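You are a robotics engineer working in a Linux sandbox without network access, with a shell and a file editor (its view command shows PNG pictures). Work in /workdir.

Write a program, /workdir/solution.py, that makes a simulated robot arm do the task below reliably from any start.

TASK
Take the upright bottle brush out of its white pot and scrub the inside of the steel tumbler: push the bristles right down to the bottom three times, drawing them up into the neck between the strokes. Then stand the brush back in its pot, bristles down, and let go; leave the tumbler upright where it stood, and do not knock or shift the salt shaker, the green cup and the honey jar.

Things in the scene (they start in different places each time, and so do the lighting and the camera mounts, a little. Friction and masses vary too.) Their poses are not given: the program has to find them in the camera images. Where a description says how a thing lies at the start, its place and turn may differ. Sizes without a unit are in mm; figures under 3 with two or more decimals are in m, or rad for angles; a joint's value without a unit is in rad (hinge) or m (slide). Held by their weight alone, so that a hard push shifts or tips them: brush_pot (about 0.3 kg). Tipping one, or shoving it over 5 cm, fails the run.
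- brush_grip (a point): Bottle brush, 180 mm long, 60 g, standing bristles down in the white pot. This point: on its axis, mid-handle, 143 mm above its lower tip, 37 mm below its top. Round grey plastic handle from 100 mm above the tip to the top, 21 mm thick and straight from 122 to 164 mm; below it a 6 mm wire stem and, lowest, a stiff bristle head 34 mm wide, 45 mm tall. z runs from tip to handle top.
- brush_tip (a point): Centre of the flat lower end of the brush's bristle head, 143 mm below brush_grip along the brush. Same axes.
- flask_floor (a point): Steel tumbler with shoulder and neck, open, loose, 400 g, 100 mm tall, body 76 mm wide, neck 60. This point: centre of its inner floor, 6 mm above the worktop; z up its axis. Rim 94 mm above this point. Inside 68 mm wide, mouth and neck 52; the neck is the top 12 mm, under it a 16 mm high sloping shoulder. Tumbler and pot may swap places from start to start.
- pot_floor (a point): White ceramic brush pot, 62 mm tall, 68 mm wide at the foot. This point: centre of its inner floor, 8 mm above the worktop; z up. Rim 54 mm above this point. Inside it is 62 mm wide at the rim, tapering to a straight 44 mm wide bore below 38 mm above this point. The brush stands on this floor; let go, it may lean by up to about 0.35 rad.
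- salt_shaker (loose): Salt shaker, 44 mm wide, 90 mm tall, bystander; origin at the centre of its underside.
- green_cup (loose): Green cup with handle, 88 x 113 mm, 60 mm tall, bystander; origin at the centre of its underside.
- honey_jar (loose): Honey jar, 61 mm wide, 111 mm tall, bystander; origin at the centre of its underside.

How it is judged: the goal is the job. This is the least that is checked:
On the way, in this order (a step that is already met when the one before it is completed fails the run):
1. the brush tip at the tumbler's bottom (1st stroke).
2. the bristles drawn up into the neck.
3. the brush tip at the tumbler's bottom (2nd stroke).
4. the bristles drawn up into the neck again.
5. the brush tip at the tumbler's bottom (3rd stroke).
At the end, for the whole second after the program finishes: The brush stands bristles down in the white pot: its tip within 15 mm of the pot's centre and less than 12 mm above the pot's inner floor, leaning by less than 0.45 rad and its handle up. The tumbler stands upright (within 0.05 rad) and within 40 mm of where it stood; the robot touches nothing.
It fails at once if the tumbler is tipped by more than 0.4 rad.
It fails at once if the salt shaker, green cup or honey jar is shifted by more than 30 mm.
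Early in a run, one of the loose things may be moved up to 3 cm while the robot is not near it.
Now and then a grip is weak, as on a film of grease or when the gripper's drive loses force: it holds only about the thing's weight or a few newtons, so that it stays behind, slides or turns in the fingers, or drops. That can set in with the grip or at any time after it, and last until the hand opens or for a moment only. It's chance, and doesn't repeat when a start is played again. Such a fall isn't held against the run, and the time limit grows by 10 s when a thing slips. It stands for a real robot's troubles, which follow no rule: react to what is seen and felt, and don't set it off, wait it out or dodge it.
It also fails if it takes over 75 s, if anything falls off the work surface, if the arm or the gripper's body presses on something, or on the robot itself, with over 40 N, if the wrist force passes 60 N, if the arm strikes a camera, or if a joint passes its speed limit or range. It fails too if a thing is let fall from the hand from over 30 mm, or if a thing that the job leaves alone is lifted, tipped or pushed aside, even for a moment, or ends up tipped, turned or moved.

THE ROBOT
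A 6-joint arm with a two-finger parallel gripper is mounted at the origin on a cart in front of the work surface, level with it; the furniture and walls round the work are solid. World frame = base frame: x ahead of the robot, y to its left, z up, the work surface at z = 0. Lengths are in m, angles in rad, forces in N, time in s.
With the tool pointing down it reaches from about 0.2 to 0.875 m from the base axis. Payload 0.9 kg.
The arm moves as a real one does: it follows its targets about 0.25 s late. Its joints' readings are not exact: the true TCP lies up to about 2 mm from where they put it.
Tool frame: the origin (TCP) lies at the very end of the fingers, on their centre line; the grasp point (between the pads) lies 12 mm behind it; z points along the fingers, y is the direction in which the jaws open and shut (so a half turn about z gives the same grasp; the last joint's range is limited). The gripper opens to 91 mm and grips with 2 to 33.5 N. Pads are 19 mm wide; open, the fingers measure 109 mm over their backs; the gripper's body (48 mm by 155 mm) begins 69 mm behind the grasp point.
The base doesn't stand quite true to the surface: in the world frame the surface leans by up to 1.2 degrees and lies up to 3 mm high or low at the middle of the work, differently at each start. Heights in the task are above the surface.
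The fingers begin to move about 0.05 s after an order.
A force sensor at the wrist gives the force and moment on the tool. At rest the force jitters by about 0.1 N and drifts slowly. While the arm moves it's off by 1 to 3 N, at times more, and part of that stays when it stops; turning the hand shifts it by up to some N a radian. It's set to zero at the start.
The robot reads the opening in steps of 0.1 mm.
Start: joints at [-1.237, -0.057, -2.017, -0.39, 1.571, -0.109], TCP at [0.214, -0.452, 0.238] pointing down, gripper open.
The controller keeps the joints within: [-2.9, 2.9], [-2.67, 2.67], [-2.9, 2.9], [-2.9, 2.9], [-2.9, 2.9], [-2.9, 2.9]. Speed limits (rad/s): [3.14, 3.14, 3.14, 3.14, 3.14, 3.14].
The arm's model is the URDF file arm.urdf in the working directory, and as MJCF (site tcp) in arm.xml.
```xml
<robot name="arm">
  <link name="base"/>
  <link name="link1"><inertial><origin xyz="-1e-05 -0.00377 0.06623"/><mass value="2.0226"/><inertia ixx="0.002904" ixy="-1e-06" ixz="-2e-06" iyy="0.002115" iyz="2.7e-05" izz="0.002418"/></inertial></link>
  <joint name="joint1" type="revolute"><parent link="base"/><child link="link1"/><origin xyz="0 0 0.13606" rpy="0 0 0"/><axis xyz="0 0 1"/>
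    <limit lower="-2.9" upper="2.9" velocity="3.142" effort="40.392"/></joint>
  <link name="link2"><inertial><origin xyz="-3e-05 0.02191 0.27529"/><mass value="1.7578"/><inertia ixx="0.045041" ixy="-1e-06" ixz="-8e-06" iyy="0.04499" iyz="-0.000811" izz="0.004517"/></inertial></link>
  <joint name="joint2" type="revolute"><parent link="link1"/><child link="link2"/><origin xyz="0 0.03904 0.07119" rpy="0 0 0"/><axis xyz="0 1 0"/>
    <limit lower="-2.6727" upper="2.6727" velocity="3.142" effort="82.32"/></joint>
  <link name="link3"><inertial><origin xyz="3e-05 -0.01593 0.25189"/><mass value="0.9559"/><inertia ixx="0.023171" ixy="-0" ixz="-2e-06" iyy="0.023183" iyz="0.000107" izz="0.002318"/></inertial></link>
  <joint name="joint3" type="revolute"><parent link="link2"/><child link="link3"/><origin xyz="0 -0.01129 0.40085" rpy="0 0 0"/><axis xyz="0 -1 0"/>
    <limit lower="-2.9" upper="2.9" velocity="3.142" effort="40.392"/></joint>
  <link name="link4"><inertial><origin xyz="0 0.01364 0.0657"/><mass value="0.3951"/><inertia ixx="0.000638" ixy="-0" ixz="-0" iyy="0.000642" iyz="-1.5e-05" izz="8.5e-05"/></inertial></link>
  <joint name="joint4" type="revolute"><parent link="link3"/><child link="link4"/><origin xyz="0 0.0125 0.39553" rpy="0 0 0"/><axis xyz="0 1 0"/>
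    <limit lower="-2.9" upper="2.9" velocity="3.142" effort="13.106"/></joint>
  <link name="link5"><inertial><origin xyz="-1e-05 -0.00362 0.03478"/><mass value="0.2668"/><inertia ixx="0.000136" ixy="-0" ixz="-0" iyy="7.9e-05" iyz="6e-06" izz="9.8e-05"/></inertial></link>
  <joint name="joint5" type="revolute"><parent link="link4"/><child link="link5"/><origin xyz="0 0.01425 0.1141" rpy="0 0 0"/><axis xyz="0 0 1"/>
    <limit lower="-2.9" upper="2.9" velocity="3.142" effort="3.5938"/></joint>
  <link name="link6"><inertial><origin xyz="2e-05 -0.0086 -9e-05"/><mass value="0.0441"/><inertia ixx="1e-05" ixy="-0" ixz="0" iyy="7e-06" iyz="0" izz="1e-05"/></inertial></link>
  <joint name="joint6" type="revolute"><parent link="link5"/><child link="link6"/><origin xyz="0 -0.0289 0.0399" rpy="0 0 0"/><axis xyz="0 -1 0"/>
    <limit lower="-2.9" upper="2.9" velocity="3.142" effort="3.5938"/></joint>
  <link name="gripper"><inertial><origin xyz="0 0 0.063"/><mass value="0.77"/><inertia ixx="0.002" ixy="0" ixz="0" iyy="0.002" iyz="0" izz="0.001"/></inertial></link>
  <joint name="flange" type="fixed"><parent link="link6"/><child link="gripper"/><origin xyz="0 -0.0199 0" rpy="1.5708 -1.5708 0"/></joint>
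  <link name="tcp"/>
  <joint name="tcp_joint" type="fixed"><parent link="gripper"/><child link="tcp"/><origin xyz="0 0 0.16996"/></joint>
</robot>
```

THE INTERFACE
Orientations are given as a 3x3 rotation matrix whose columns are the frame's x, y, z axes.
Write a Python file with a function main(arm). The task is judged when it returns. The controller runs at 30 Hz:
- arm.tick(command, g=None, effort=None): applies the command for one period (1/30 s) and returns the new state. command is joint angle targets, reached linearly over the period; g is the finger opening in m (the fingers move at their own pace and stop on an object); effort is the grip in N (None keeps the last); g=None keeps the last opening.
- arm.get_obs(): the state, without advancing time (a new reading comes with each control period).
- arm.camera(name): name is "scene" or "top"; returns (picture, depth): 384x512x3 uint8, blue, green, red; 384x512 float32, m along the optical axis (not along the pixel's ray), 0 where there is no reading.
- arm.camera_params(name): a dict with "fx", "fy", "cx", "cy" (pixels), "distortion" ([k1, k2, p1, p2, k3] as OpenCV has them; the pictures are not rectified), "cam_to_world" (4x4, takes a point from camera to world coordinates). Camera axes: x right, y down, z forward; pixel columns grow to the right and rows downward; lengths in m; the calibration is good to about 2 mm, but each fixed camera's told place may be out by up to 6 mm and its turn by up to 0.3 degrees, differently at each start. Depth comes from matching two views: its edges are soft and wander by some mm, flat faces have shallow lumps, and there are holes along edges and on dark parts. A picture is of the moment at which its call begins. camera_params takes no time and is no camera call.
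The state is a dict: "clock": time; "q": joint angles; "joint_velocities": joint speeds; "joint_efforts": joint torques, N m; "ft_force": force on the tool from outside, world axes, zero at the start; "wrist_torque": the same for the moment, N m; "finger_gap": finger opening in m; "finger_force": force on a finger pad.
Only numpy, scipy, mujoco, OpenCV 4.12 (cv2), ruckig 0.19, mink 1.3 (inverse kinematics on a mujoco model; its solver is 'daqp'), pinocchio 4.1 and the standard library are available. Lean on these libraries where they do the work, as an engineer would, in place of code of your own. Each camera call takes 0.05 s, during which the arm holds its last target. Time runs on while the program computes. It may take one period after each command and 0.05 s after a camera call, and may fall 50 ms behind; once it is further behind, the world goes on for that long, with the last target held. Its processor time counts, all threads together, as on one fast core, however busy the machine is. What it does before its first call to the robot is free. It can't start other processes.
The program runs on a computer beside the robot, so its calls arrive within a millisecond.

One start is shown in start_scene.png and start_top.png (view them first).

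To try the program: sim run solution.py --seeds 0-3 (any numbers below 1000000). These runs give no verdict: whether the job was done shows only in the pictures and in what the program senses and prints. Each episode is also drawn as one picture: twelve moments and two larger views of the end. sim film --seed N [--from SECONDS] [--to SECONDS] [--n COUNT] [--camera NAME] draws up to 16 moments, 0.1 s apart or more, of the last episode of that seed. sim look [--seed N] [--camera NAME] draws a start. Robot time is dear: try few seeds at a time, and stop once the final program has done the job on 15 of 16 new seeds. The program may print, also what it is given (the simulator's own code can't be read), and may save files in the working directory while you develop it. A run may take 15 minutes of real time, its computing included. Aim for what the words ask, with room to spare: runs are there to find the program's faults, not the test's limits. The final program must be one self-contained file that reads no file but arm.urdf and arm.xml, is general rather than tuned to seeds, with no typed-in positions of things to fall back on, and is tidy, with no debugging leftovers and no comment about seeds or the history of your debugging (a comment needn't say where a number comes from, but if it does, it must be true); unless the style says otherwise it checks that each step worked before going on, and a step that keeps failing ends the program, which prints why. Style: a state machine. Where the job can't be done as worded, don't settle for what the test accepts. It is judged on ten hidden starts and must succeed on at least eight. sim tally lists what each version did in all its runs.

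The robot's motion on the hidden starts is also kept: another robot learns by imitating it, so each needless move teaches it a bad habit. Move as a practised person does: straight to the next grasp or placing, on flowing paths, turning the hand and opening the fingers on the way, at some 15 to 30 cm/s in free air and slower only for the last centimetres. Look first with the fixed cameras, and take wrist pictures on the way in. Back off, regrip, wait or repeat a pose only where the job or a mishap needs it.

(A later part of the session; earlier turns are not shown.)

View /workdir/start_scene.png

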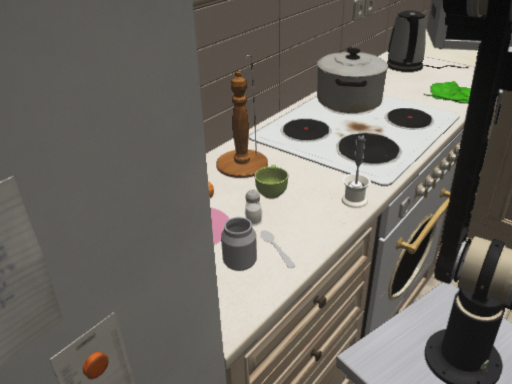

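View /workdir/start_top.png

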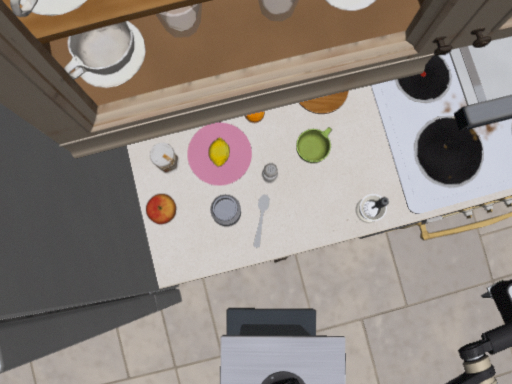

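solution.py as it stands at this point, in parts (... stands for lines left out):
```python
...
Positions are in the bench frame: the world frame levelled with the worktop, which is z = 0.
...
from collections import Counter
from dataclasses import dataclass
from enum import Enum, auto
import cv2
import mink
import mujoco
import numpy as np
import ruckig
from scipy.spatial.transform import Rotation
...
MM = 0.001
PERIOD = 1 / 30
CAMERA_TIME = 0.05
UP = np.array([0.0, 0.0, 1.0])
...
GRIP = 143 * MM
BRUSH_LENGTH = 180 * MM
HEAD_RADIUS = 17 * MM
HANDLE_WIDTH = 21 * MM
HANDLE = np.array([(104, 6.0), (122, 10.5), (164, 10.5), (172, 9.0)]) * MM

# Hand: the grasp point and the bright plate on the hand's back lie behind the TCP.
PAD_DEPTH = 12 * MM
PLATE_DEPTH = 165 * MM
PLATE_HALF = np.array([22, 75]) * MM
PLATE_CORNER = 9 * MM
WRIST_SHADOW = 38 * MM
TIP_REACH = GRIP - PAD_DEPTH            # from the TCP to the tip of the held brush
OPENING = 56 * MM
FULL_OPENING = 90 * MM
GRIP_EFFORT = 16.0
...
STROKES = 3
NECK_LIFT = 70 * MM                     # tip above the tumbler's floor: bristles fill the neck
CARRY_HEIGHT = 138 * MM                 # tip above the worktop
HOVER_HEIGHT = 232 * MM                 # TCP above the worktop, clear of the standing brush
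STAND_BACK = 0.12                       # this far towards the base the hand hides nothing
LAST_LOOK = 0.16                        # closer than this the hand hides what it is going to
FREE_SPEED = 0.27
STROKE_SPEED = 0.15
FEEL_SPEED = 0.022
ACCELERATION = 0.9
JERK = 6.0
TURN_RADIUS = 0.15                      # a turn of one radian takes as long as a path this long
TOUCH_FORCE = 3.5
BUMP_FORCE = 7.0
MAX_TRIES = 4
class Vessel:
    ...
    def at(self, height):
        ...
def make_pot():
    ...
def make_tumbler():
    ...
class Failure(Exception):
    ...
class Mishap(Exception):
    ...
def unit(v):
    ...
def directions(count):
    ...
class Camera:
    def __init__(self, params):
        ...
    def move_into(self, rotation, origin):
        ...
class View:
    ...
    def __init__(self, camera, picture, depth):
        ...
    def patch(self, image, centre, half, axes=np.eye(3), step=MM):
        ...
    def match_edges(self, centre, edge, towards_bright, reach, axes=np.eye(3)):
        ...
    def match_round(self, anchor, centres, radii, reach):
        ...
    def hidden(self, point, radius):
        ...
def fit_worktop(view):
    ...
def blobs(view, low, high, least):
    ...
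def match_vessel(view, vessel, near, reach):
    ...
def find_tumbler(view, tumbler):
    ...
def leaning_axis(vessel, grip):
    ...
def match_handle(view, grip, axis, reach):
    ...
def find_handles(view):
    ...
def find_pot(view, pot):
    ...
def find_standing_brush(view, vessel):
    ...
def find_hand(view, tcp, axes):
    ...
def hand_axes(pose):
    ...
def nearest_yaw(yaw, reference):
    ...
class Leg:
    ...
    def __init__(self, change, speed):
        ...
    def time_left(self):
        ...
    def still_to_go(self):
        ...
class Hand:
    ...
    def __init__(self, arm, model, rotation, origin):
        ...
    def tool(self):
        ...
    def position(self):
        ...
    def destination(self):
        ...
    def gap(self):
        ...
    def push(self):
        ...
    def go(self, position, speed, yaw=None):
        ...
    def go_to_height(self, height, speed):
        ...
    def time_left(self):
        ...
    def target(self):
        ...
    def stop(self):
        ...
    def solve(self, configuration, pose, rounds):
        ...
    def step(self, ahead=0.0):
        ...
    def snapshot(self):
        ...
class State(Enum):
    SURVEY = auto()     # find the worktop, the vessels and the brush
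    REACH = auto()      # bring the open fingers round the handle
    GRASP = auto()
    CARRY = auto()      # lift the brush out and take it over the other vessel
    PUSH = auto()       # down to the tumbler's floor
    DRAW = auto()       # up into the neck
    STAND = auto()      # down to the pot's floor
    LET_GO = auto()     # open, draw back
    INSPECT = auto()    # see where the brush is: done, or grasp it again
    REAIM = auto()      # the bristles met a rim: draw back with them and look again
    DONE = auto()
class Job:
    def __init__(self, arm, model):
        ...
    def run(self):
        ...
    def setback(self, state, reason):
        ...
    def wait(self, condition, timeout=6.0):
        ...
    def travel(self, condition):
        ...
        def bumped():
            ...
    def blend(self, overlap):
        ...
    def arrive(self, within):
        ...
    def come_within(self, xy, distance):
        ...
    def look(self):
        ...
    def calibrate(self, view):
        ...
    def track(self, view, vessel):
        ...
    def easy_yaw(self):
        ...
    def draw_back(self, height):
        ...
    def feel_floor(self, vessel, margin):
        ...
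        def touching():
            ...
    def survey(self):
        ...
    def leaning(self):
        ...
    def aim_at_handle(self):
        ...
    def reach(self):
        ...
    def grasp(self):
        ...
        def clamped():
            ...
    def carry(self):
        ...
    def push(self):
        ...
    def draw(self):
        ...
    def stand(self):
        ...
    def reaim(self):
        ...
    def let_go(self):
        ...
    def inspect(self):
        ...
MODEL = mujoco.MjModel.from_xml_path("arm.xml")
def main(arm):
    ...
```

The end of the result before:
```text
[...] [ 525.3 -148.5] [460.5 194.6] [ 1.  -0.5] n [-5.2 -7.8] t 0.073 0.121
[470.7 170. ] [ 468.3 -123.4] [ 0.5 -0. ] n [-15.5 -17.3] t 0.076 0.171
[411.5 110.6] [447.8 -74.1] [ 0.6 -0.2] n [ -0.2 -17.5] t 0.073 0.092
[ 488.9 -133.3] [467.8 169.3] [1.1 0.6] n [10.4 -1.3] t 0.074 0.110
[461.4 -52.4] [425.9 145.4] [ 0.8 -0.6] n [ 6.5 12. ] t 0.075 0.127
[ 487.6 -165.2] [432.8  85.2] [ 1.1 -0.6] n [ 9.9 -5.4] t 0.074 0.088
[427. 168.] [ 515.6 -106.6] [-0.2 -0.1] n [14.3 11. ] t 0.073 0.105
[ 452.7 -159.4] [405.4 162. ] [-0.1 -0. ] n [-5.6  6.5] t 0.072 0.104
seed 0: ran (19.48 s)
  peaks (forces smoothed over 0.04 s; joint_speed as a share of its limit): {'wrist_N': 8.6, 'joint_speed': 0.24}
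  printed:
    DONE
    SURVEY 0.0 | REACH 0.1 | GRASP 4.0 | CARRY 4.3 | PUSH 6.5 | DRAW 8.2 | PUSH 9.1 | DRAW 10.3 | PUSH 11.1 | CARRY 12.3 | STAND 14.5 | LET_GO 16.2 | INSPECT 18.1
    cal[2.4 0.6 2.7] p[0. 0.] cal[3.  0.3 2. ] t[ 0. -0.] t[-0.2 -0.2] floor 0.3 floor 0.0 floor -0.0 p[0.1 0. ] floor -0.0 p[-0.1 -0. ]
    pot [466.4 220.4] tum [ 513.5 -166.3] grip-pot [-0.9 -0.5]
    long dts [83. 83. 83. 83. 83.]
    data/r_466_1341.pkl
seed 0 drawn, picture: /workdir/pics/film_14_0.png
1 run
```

```bash
cd /workdir; cat > pl.py <<'E'
import pickle,sys,numpy as np,cv2
def plot(f):
    o=pickle.load(open(f,'rb'));L=o['log'];t=np.array([l['clock'] for l in L]);W=1800;T=t[-1]
    pos=np.array([l['pos'] for l in L]);tg=np.array([l['tgt'] for l in L])
    sp=np.r_[0,np.linalg.norm(np.diff(pos,axis=0),axis=1)/np.diff(t)]
    rows=[('z mm',[pos[:,2]*1e3,tg[:,2]*1e3],100,300),('speed',[sp],0,.4),('push',list(np.array([l['push'] for l in L]).T),-8,16),('gap/ff',[[l['finger_gap']*1e3 for l in L],[l['finger_force'] for l in L]],0,60)]
    ims=[]
    for n,cs,lo,hi in rows:
        im=np.full((200,W,3),255,np.uint8);cv2.putText(im,'%s %g..%g'%(n,lo,hi),(5,30),0,.5,(0,0,0));im[-1]=0
        for i in range(1,len(L)):
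            if L[i]['tag']!=L[i-1]['tag']: x=int(t[i]/T*(W-1));im[:,x]=180;cv2.putText(im,L[i]['tag'],(x,12),0,.4,(0,0,0))
        for c,col in zip(cs,[(255,0,0),(0,160,0),(0,0,255)]):
            cv2.polylines(im,[np.column_stack([t/T*W,200-(np.array(c)-lo)/(hi-lo)*200]).astype(np.int32)],False,col)
        ims.append(im)
    im=np.full((400,W,3),255,np.uint8);cv2.polylines(im,[np.column_stack([600-pos[:,1]*2000,600-pos[:,2]*2000]).astype(np.int32)],False,(0,0,0));ims.append(im)
    cv2.imwrite('d.png',np.vstack(ims))
plot(sys.argv[1])
E
python3 pl.py data/r_466_1341.pkl
```

View /workdir/d.png

View /workdir/pics/film_14_0.png

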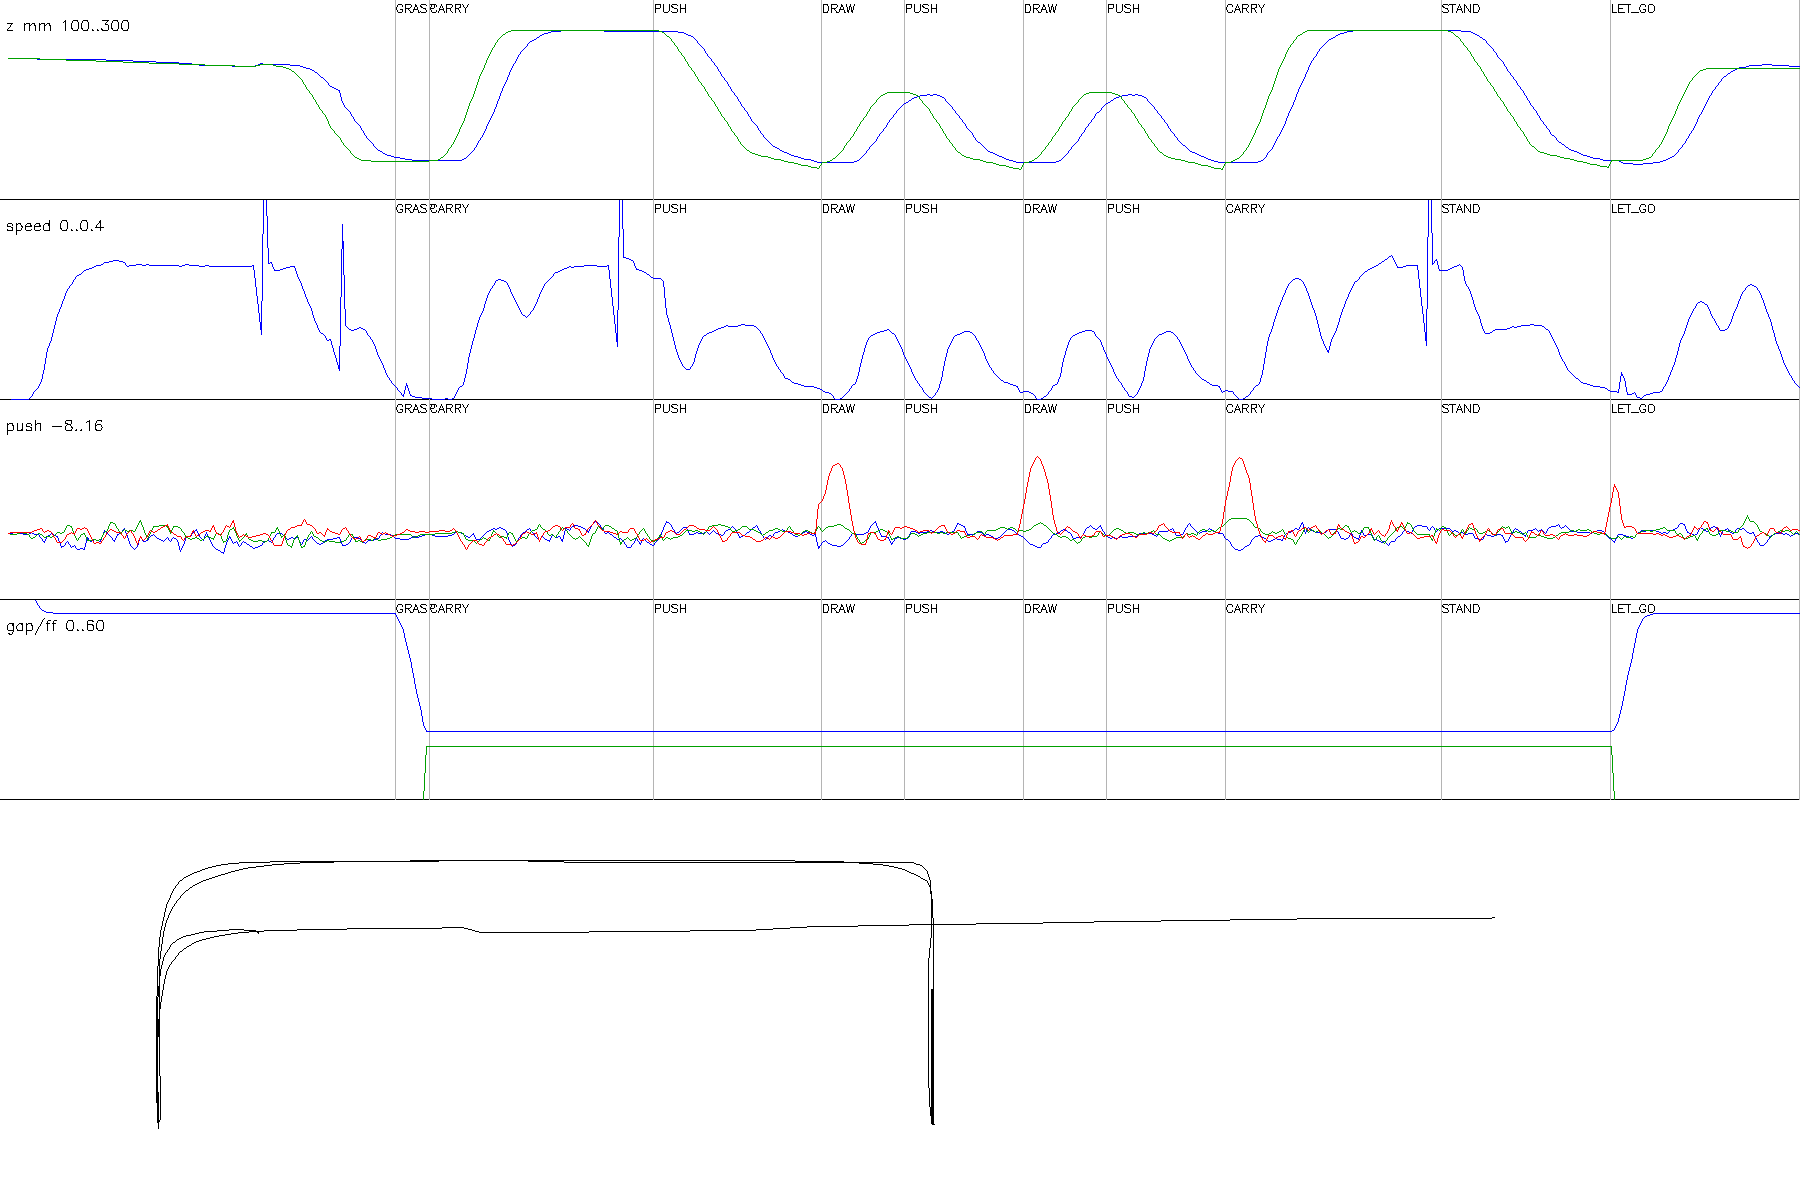

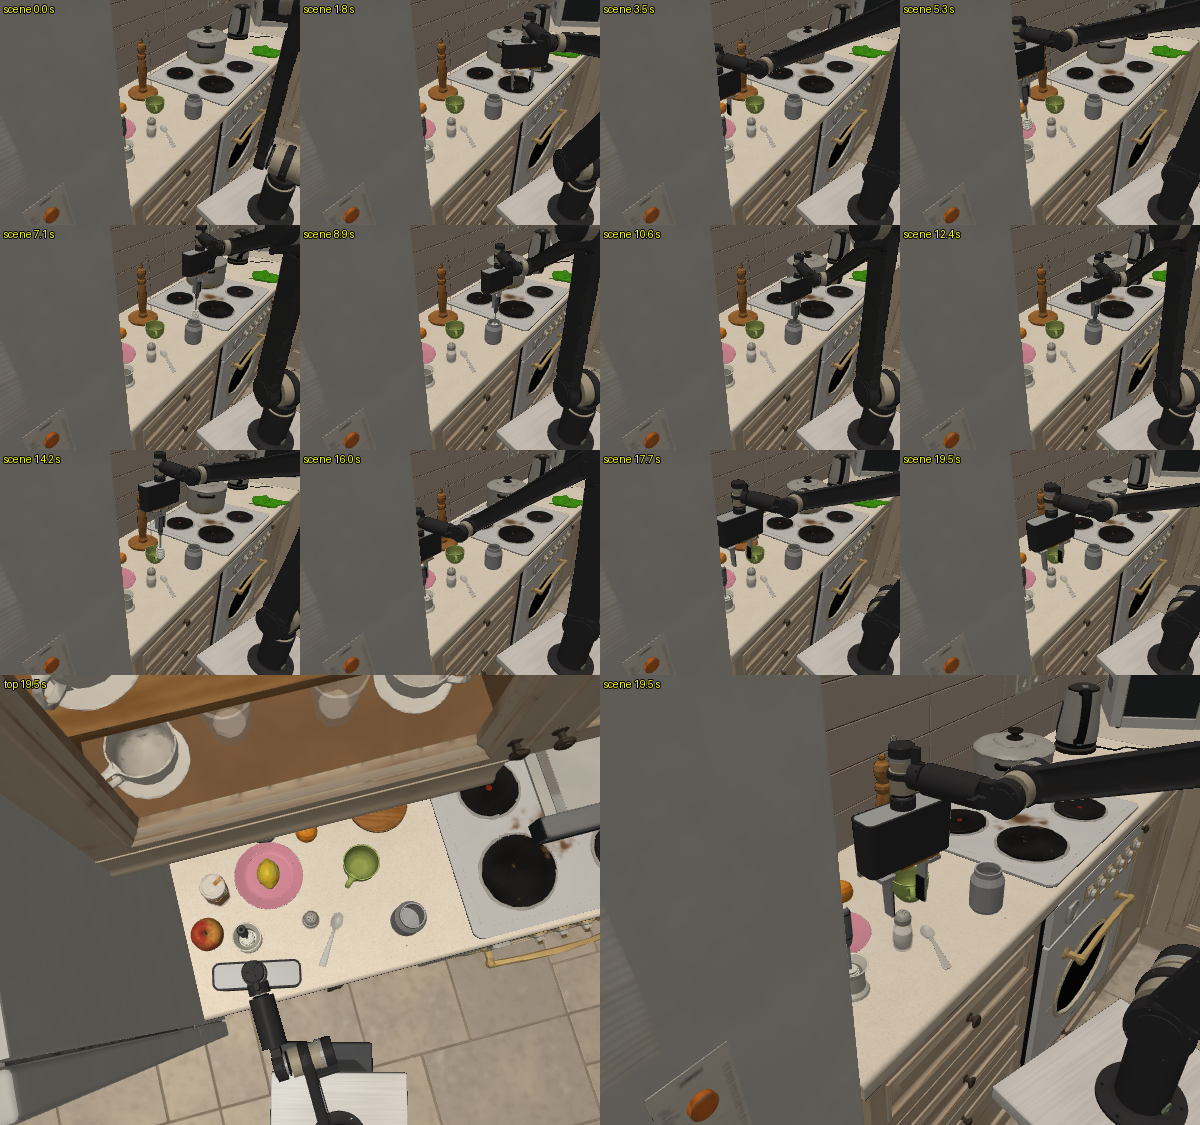

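```bash
cd /workdir; python3 - <<'E'
import pickle,numpy as np
np.set_printoptions(precision=1,suppress=True,linewidth=200)
L=pickle.load(open('data/r_466_1341.pkl','rb'))['log']
t=np.array([l['clock'] for l in L]);i=np.where(np.diff(t)>.04)[0][2]
for k in range(i-3,i+12):print('%.3f'%t[k],(L[k]['pos']-L[k-1]['pos'])*1e3,(L[k]['tgt']-L[k-1]['tgt'])*1e3,L[k]['joint_velocities'][0].round(3))
E
sim run dev.py --seeds 1-4
```

```text
3.883 [ 0.  -0.1 -1.9] [0. 0. 0.] -0.001
3.917 [ 0.  -0.1 -1.5] [0. 0. 0.] -0.001
3.950 [ 0.1 -0.  -1.1] [0. 0. 0.] -0.002
3.983 [ 0.  -0.  -0.9] [0. 0. 0.] -0.002
4.067 [ 0.  -0.  -0.6] [0. 0. 0.] -0.001
4.100 [ 0.1 -0.1 -1.1] [0. 0. 0.] -0.001
4.133 [-0.  -0.  -0.3] [0. 0. 0.] 0.003
4.167 [ 0.  -0.  -0.2] [0. 0. 0.] -0.0
4.200 [-0.  -0.  -0.2] [0. 0. 0.] 0.001
4.233 [-0.   0.  -0.2] [0. 0. 0.] 0.001
4.267 [ 0.  -0.  -0.1] [0. 0. 0.] -0.001
4.300 [-0.  -0.  -0.1] [0. 0. 0.] 0.002
4.333 [ 0.1 -0.1 -0. ] [0. 0. 0.] -0.003
4.367 [ 0.  0. -0.] [0.  0.  0.3] 0.001
4.400 [ 0. -0. -0.] [0.  0.  0.7] -0.002
seed 1: ran (17.52 s)
  peaks (forces smoothed over 0.04 s; joint_speed as a share of its limit): {'wrist_N': 8.55, 'joint_speed': 0.23}
  printed:
    DONE
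    SURVEY 0.0 | REACH 0.1 | GRASP 3.1 | CARRY 3.4 | PUSH 5.2 | DRAW 6.8 | PUSH 7.7 | DRAW 8.9 | PUSH 9.7 | CARRY 10.9 | STAND 12.6 | LET_GO 14.2 | INSPECT 16.1
    cal[-4.9  8.2  3.1] p[-0.  0.] cal[-5.8  7.4  2.9] t[-0. -0.] t[0. 0.] floor 1.3 floor 0.0 floor 0.0 p[ 0.1 -0. ] floor -0.0 p[-0.  0.]
    pot [440.8 -34.6] tum [459.  214.2] grip-pot [-3.8 -2.5]
    long dts [83. 83. 83. 83. 83.]
    data/r_440_1407.pkl
seed 2: ran (19.18 s)
  peaks (forces smoothed over 0.04 s; joint_speed as a share of its limit): {'wrist_N': 9.08, 'joint_speed': 0.24}
  printed:
    DONE
    SURVEY 0.0 | REACH 0.1 | GRASP 3.9 | CARRY 4.2 | PUSH 6.3 | DRAW 8.1 | PUSH 8.9 | DRAW 10.2 | PUSH 11.0 | CARRY 12.2 | STAND 14.2 | LET_GO 15.9 | INSPECT 17.8
    cal[2.6 0.3 3.5] p[-0.  -0.1] cal[2.9 1.2 4.1] t[ 0.1 -0. ] t[-0. -0.] floor -2.3 floor -0.0 floor 0.0 p[ 0.1 -0. ] floor -0.1 p[-0.1  0. ]
    pot [460.5 194.6] tum [ 525.3 -148.5] grip-pot [ 1.1 -0.3]
    long dts [83. 83. 83. 83. 83.]
    data/r_460_1410.pkl
seed 3: ran (18.22 s)
  peaks (forces smoothed over 0.04 s; joint_speed as a share of its limit): {'wrist_N': 9.78, 'joint_speed': 0.24}
  printed:
    DONE
    SURVEY 0.0 | REACH 0.1 | GRASP 2.8 | CARRY 3.1 | PUSH 5.3 | DRAW 7.0 | PUSH 7.8 | DRAW 9.1 | PUSH 9.9 | CARRY 11.1 | STAND 13.2 | LET_GO 14.9 | INSPECT 16.8
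    cal[-0.1 -2.   8.3] p[ 0. -0.] cal[-1.4 -3.3  8.4] t[0. 0.] t[ 0. -0.] floor 0.8 floor -0.0 floor 0.1 p- floor 0.0 p[0. 0.]
    pot [ 516.9 -189.4] tum [411.3 181.7] grip-pot [-0.   0.4]
    long dts [83. 83. 83. 83. 83.]
    data/r_516_1411.pkl
seed 4: ran (17.95 s)
  peaks (forces smoothed over 0.04 s; joint_speed as a share of its limit): {'wrist_N': 8.59, 'joint_speed': 0.23}
  printed:
    DONE
    SURVEY 0.0 | REACH 0.1 | GRASP 3.7 | CARRY 4.0 | PUSH 5.7 | DRAW 7.3 | PUSH 8.2 | DRAW 9.4 | PUSH 10.2 | CARRY 11.4 | STAND 13.0 | LET_GO 14.7 | INSPECT 16.6
    cal[-5.5  4.2 -3.5] p[0. 0.] cal[-4.6  4.  -3.5] t[0. 0.] t[-0.  0.] floor 0.8 floor -0.0 floor -0.0 p[0.1 0. ] floor -0.0 p[-0. -0.]
    pot [473. 128.] tum [512.1 -89.5] grip-pot [-0.3  0. ]
    long dts [83. 83. 83. 83. 83.]
    data/r_473_1412.pkl
seed 1 drawn, picture: /workdir/pics/film_18_1.png
seed 2 drawn, picture: /workdir/pics/film_18_2.png
seed 3 drawn, picture: /workdir/pics/film_18_3.png
seed 4 drawn, picture: /workdir/pics/film_18_4.png
4 run
```

```bash
cd /workdir; sed -i 's/^PLATE_DEPTH = 165/PLATE_DEPTH = 168/' solution.py
cat > inj.sh <<'E'
# usage: inj.sh name tag nth delay duration seeds
cat solution.py harness.py > dev_$1.py
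cat >> dev_$1.py <<EOF
S=dict(n=0,last=None,t0=None)
def INJECT(r,g,e):
    t=r.get_obs()['clock']
    if r.tag!=S['last']:
        S['last']=r.tag
        if r.tag=='$2':
            S['n']+=1
            if S['n']==$3: S['t0']=t+$4
    if S['t0'] is not None and S['t0']<t<S['t0']+$5 and g==0: return 0.0225,e
    return g,e
EOF
sim run dev_$1.py --seeds $6
E
bash inj.sh A CARRY 1 0 0.8 5-5 & bash inj.sh B DRAW 1 0.7 0.3 6-6 & bash inj.sh C CARRY 1 1.3 0.3 7-7; wait
```

```text
seed 7: ran (8.12 s)
  peaks (forces smoothed over 0.04 s; joint_speed as a share of its limit): {'wrist_N': 3.1, 'joint_speed': 0.22}
  printed:
    CARRY: the brush slipped out of the fingers
    INSPECT: the brush is in neither vessel
    INSPECT: the brush is in neither vessel
    INSPECT: the brush is in neither vessel
    FAIL INSPECT keeps failing: the brush is in neither vessel
    SURVEY 0.0 | REACH 0.1 | GRASP 2.8 | CARRY 3.2 | LET_GO 5.0 | INSPECT 6.5 | INSPECT 6.6 | INSPECT 6.7 | INSPECT 6.7
    cal[-0.7  0.3 -2.5] p[ 0.  -0.1] cal[-2.2  0.2 -1.7] t[0.  0.1] t[-0. -0.] p[-0.2  0.3] t[-0.1  0.5] p[-0.  0.] t[-0.  0.] p[ 0. -0.] t[-0. -0.] p[-0.  0.] t[ 0. -0.]
    pot [ 468.1 -123.1] tum [470.7 170.6] grip-pot None
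    long dts [83. 83. 83. 83. 83. 83. 83.]
    data/r_468_1512.pkl
seed 7 drawn, picture: /workdir/pics/film_21_7.png
1 run
seed 5: ran (21.82 s)
  peaks (forces smoothed over 0.04 s; joint_speed as a share of its limit): {'wrist_N': 9.25, 'joint_speed': 0.29}
  printed:
    CARRY: the brush slipped out of the fingers
    DONE
    SURVEY 0.0 | REACH 0.1 | GRASP 3.0 | CARRY 3.3 | LET_GO 4.4 | INSPECT 6.0 | REACH 6.0 | GRASP 7.8 | CARRY 8.1 | PUSH 9.6 | DRAW 11.3 | PUSH 12.2 | DRAW 13.4 | PUSH 14.2 | CARRY 15.4 | STAND 16.8 | LET_GO 18.5 | INSPECT 20.4
    cal[-2.2  2.6 -0.1] p[ 0. -0.] cal[-2.3  2.2 -0.1] t[0.  0.1] t[ 0. -0.] p[ 0.  -0.1] cal[-2.3  2.  -0.2] t[-0.  0.] t[ 0. -0.] floor -0.1 floor -0.0 floor 0.0 p[-0.1  0.1] floor 0.0 p[-0.1  0. ]
    pot [447.6 -74. ] tum [411.5 110.6] grip-pot [-4.1  1.3]
    long dts [83. 83. 83. 83. 83. 83. 83. 83. 83.]
    data/r_447_1507.pkl
seed 5 drawn, picture: /workdir/pics/film_20_5.png
1 run
seed 6: ran (28.32 s)
  peaks (forces smoothed over 0.04 s; joint_speed as a share of its limit): {'wrist_N': 8.8, 'joint_speed': 0.24}
  printed:
    CARRY: the brush slipped out of the fingers
    PUSH: the brush slipped out of the fingers
    DONE
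    SURVEY 0.0 | REACH 0.1 | GRASP 3.8 | CARRY 4.2 | LET_GO 4.8 | INSPECT 6.6 | REACH 6.7 | GRASP 8.4 | CARRY 8.7 | PUSH 10.6 | DRAW 12.4 | PUSH 13.2 | LET_GO 13.6 | INSPECT 15.3 | REACH 15.4 | GRASP 17.1 | DRAW 17.4 | PUSH 18.3 | DRAW 19.5 | PUSH 20.3 | CARRY 21.5 | STAND 23.4 | LET_GO 25.0 | INSPECT 26.9
    cal[-2.  -0.2 -4.1] p[ 0. -0.] cal[-2.2  0.4 -5.2] t[0.1 0. ] p[-0.  0.] cal[-2.5  0.4 -4.6] t[-0. -0.] t[ 0. -0.] floor -0.7 p[0.1 0.1] t[-0. -0.] cal[-1.   0.2 -3.2] t- floor -0.0 floor 0.0 p[-0. -0.] floor 0.6 p[-0.1 -0.1]
    pot [467.9 169.3] tum [ 489.  -133.4] grip-pot [ 2.  -0.7]
    long dts [83. 83. 83. 83. 83. 83. 83. 83. 83. 83. 83.]
    data/r_467_1505.pkl
seed 6 drawn, picture: /workdir/pics/film_19_6.png
1 run
```

```bash
cd /workdir; python3 - <<'E'
import pickle,numpy as np
np.set_printoptions(precision=1,suppress=True,linewidth=200)
L=pickle.load(open('data/r_467_1505.pkl','rb'))['log']
for l in L:
    if 4.05<l['clock']<5.0: print('%.2f'%l['clock'],l['tag'],l['pos']*1e3,'%.1f %.1f'%(l['finger_gap']*1e3,l['finger_force']),l['push'])
E
sim film --seed 7 --from 4.4 --to 6.0 --n 12
```

View /workdir/pics/film_21_7.png

```text
4.07 GRASP [468.9 170.6 139.7] 32.5 0.0 [-0.2 -0.  -0.3]
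4.10 GRASP [468.9 170.5 139.6] 27.7 0.0 [-0.2 -0.  -0.2]
4.13 GRASP [468.9 170.4 139.5] 22.7 0.0 [-0.2 -0.1 -0.2]
4.17 GRASP [468.9 170.4 139.4] 20.6 16.0 [-0.1 -0.  -0.1]
4.20 CARRY [468.9 170.3 139.4] 20.6 16.0 [-0.2 -0.1 -0. ]
4.23 CARRY [469.  170.3 139.4] 20.6 16.0 [-0.  -0.   0.2]
4.27 CARRY [469.  170.2 139.4] 20.6 16.0 [ 0.  -0.   0.3]
4.30 CARRY [469.  170.2 139.4] 20.6 16.0 [-0.1 -0.   0.5]
4.33 CARRY [469.1 170.2 139.4] 20.6 16.0 [-0.2  0.1  0.5]
4.37 CARRY [469.  170.2 139.4] 20.8 5.3 [-0.2  0.2  0.5]
4.40 CARRY [469.  170.1 139.3] 20.8 3.4 [-0.1  0.1  0.1]
4.43 CARRY [469.  170.1 139.3] 20.8 3.1 [0.2 0.3 0.2]
4.47 CARRY [468.5 169.9 139.2] 20.8 3.0 [0.1 0.3 0.1]
4.50 CARRY [467.8 169.7 139.4] 20.8 3.0 [-0.1 -0.1 -0.6]
4.53 CARRY [467.3 169.5 140.3] 20.8 3.0 [-0.1 -0.6 -1. ]
4.57 CARRY [467.1 169.4 142.4] 20.8 3.0 [-0.7 -0.5 -1. ]
4.60 CARRY [467.2 169.4 145.5] 20.8 3.0 [-0.3 -0.5 -0.5]
4.63 CARRY [467.5 169.5 149.5] 20.8 3.0 [-0.5 -0.6 -0.4]
4.67 CARRY [467.7 169.5 154.3] 20.8 3.0 [-0.6 -0.3 -0.3]
4.70 CARRY [467.9 169.6 159.7] 20.7 3.0 [-0.4 -0.6  0.2]
4.73 CARRY [468.1 169.6 165.8] 20.5 2.9 [-0.5 -0.5  0.4]
4.77 CARRY [468.4 169.6 172.4] 17.6 2.9 [-0.4  0.   0.3]
4.80 CARRY [468.7 169.7 179.8] 12.8 0.0 [ 0.1 -0.8  0.7]
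4.83 CARRY [469.3 169.6 187.8] 6.4 0.0 [ 0.7 -0.2  0.7]
4.87 LET_GO [469.5 169.5 195.7] 3.2 0.0 [ 1.  -0.1  0.2]
4.90 LET_GO [469.6 169.6 203.6] 2.8 0.0 [ 1.  -0.3 -0. ]
4.93 LET_GO [469.7 169.7 211.5] 5.5 0.0 [ 0.4  0.5 -0.6]
4.97 LET_GO [471.  169.7 218.5] 9.3 0.0 [0.5 0.4 2.3]
picture: /workdir/pics/part_0_7.png
```

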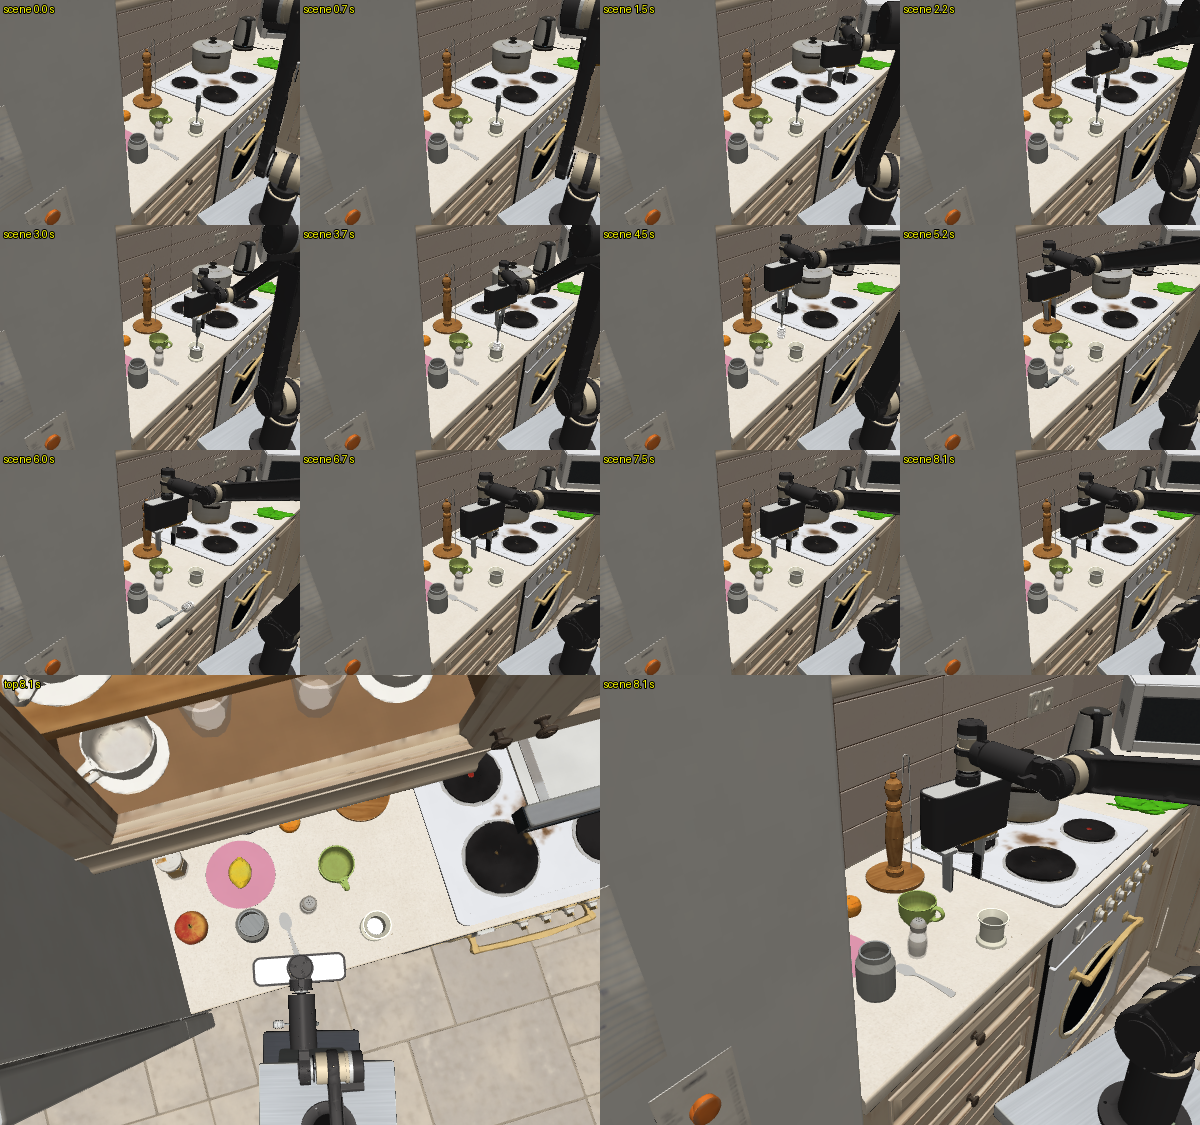

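```bash
cd /workdir; cat > v5.py <<'E'
import pickle,glob,sys
from solution import *
np.set_printoptions(precision=1,suppress=True,linewidth=200)
rows=[]
for f in sys.argv[1:]:
    o=pickle.load(open(f,'rb'));cam=Camera(o['top_p']);cam.move_into(*o['frame']);pot=make_pot();pot.xy=o['pot'];r=[]
    S=o['shots'];last=[s for s in S if s[0]=='CARRY'][-1]
    for s in (S[0],S[1],last,S[-1]):
        v=View(cam,*s[3]);xy,sh=match_vessel(v,pot,pot.xy,.036)
        print(f,s[0],(xy-pot.xy)*1e3,'%.2f'%sh,v.hidden(pot.at(.062),.035),end=' ; ')
        r.append(v.patch(v.picture,pot.at(.062),.07,step=.0007))
    print();rows.append(np.hstack(r))
if len(rows)%2: rows.append(rows[0]*0)
cv2.imwrite('d.png',np.vstack([np.hstack(rows[i:i+2]) for i in range(0,len(rows),2)]))
E
python3 v5.py data/r_*
```

View /workdir/d.png

```text
data/r_440_1407.pkl SURVEY [-0.1  0. ] 1.00 False ; data/r_440_1407.pkl REACH [-0.1  0. ] 1.00 False ; data/r_440_1407.pkl CARRY [ 0. -0.] 1.00 False ; data/r_440_1407.pkl INSPECT [-0.  0.] 1.00 False ; 
data/r_447_1507.pkl SURVEY [ 0.2 -0.1] 1.00 False ; data/r_447_1507.pkl REACH [ 0.2 -0.1] 1.00 False ; data/r_447_1507.pkl CARRY [ 0.1 -0. ] 1.00 False ; data/r_447_1507.pkl INSPECT [0. 0.] 1.00 False ; 
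data/r_460_1410.pkl SURVEY [0. 0.] 0.97 False ; data/r_460_1410.pkl REACH [ 0. -0.] 0.97 False ; data/r_460_1410.pkl CARRY [ 0.1 -0. ] 0.96 False ; data/r_460_1410.pkl INSPECT [-0. -0.] 0.97 False ; 
data/r_466_1341.pkl SURVEY [-0. -0.] 1.00 False ; data/r_466_1341.pkl REACH [-0.  0.] 1.00 False ; data/r_466_1341.pkl CARRY [0.1 0. ] 1.00 False ; data/r_466_1341.pkl INSPECT [-0. -0.] 1.00 False ; 
data/r_467_1505.pkl SURVEY [-0. -0.] 1.00 False ; data/r_467_1505.pkl REACH [ 0. -0.] 1.00 False ; data/r_467_1505.pkl CARRY [0.1 0.1] 1.00 False ; data/r_467_1505.pkl INSPECT [ 0. -0.] 1.00 False ; 
data/r_468_1512.pkl SURVEY [ 0.2 -0.3] 1.00 False ; data/r_468_1512.pkl REACH [ 0.2 -0.3] 1.00 False ; data/r_468_1512.pkl CARRY [0.8 0.2] 0.82 True ; data/r_468_1512.pkl INSPECT [-0.  0.] 1.00 False ; 
data/r_473_1412.pkl SURVEY [-0.1  0. ] 1.00 False ; data/r_473_1412.pkl REACH [-0.1  0. ] 1.00 False ; data/r_473_1412.pkl CARRY [0. 0.] 1.00 False ; data/r_473_1412.pkl INSPECT [0. 0.] 1.00 False ; 
data/r_516_1411.pkl SURVEY [-0.1  0. ] 0.92 False ; data/r_516_1411.pkl REACH [-0. -0.] 0.92 False ; data/r_516_1411.pkl CARRY [-0.2 -0. ] 0.90 True ; data/r_516_1411.pkl INSPECT [ 0. -0.] 0.92 False ;
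```

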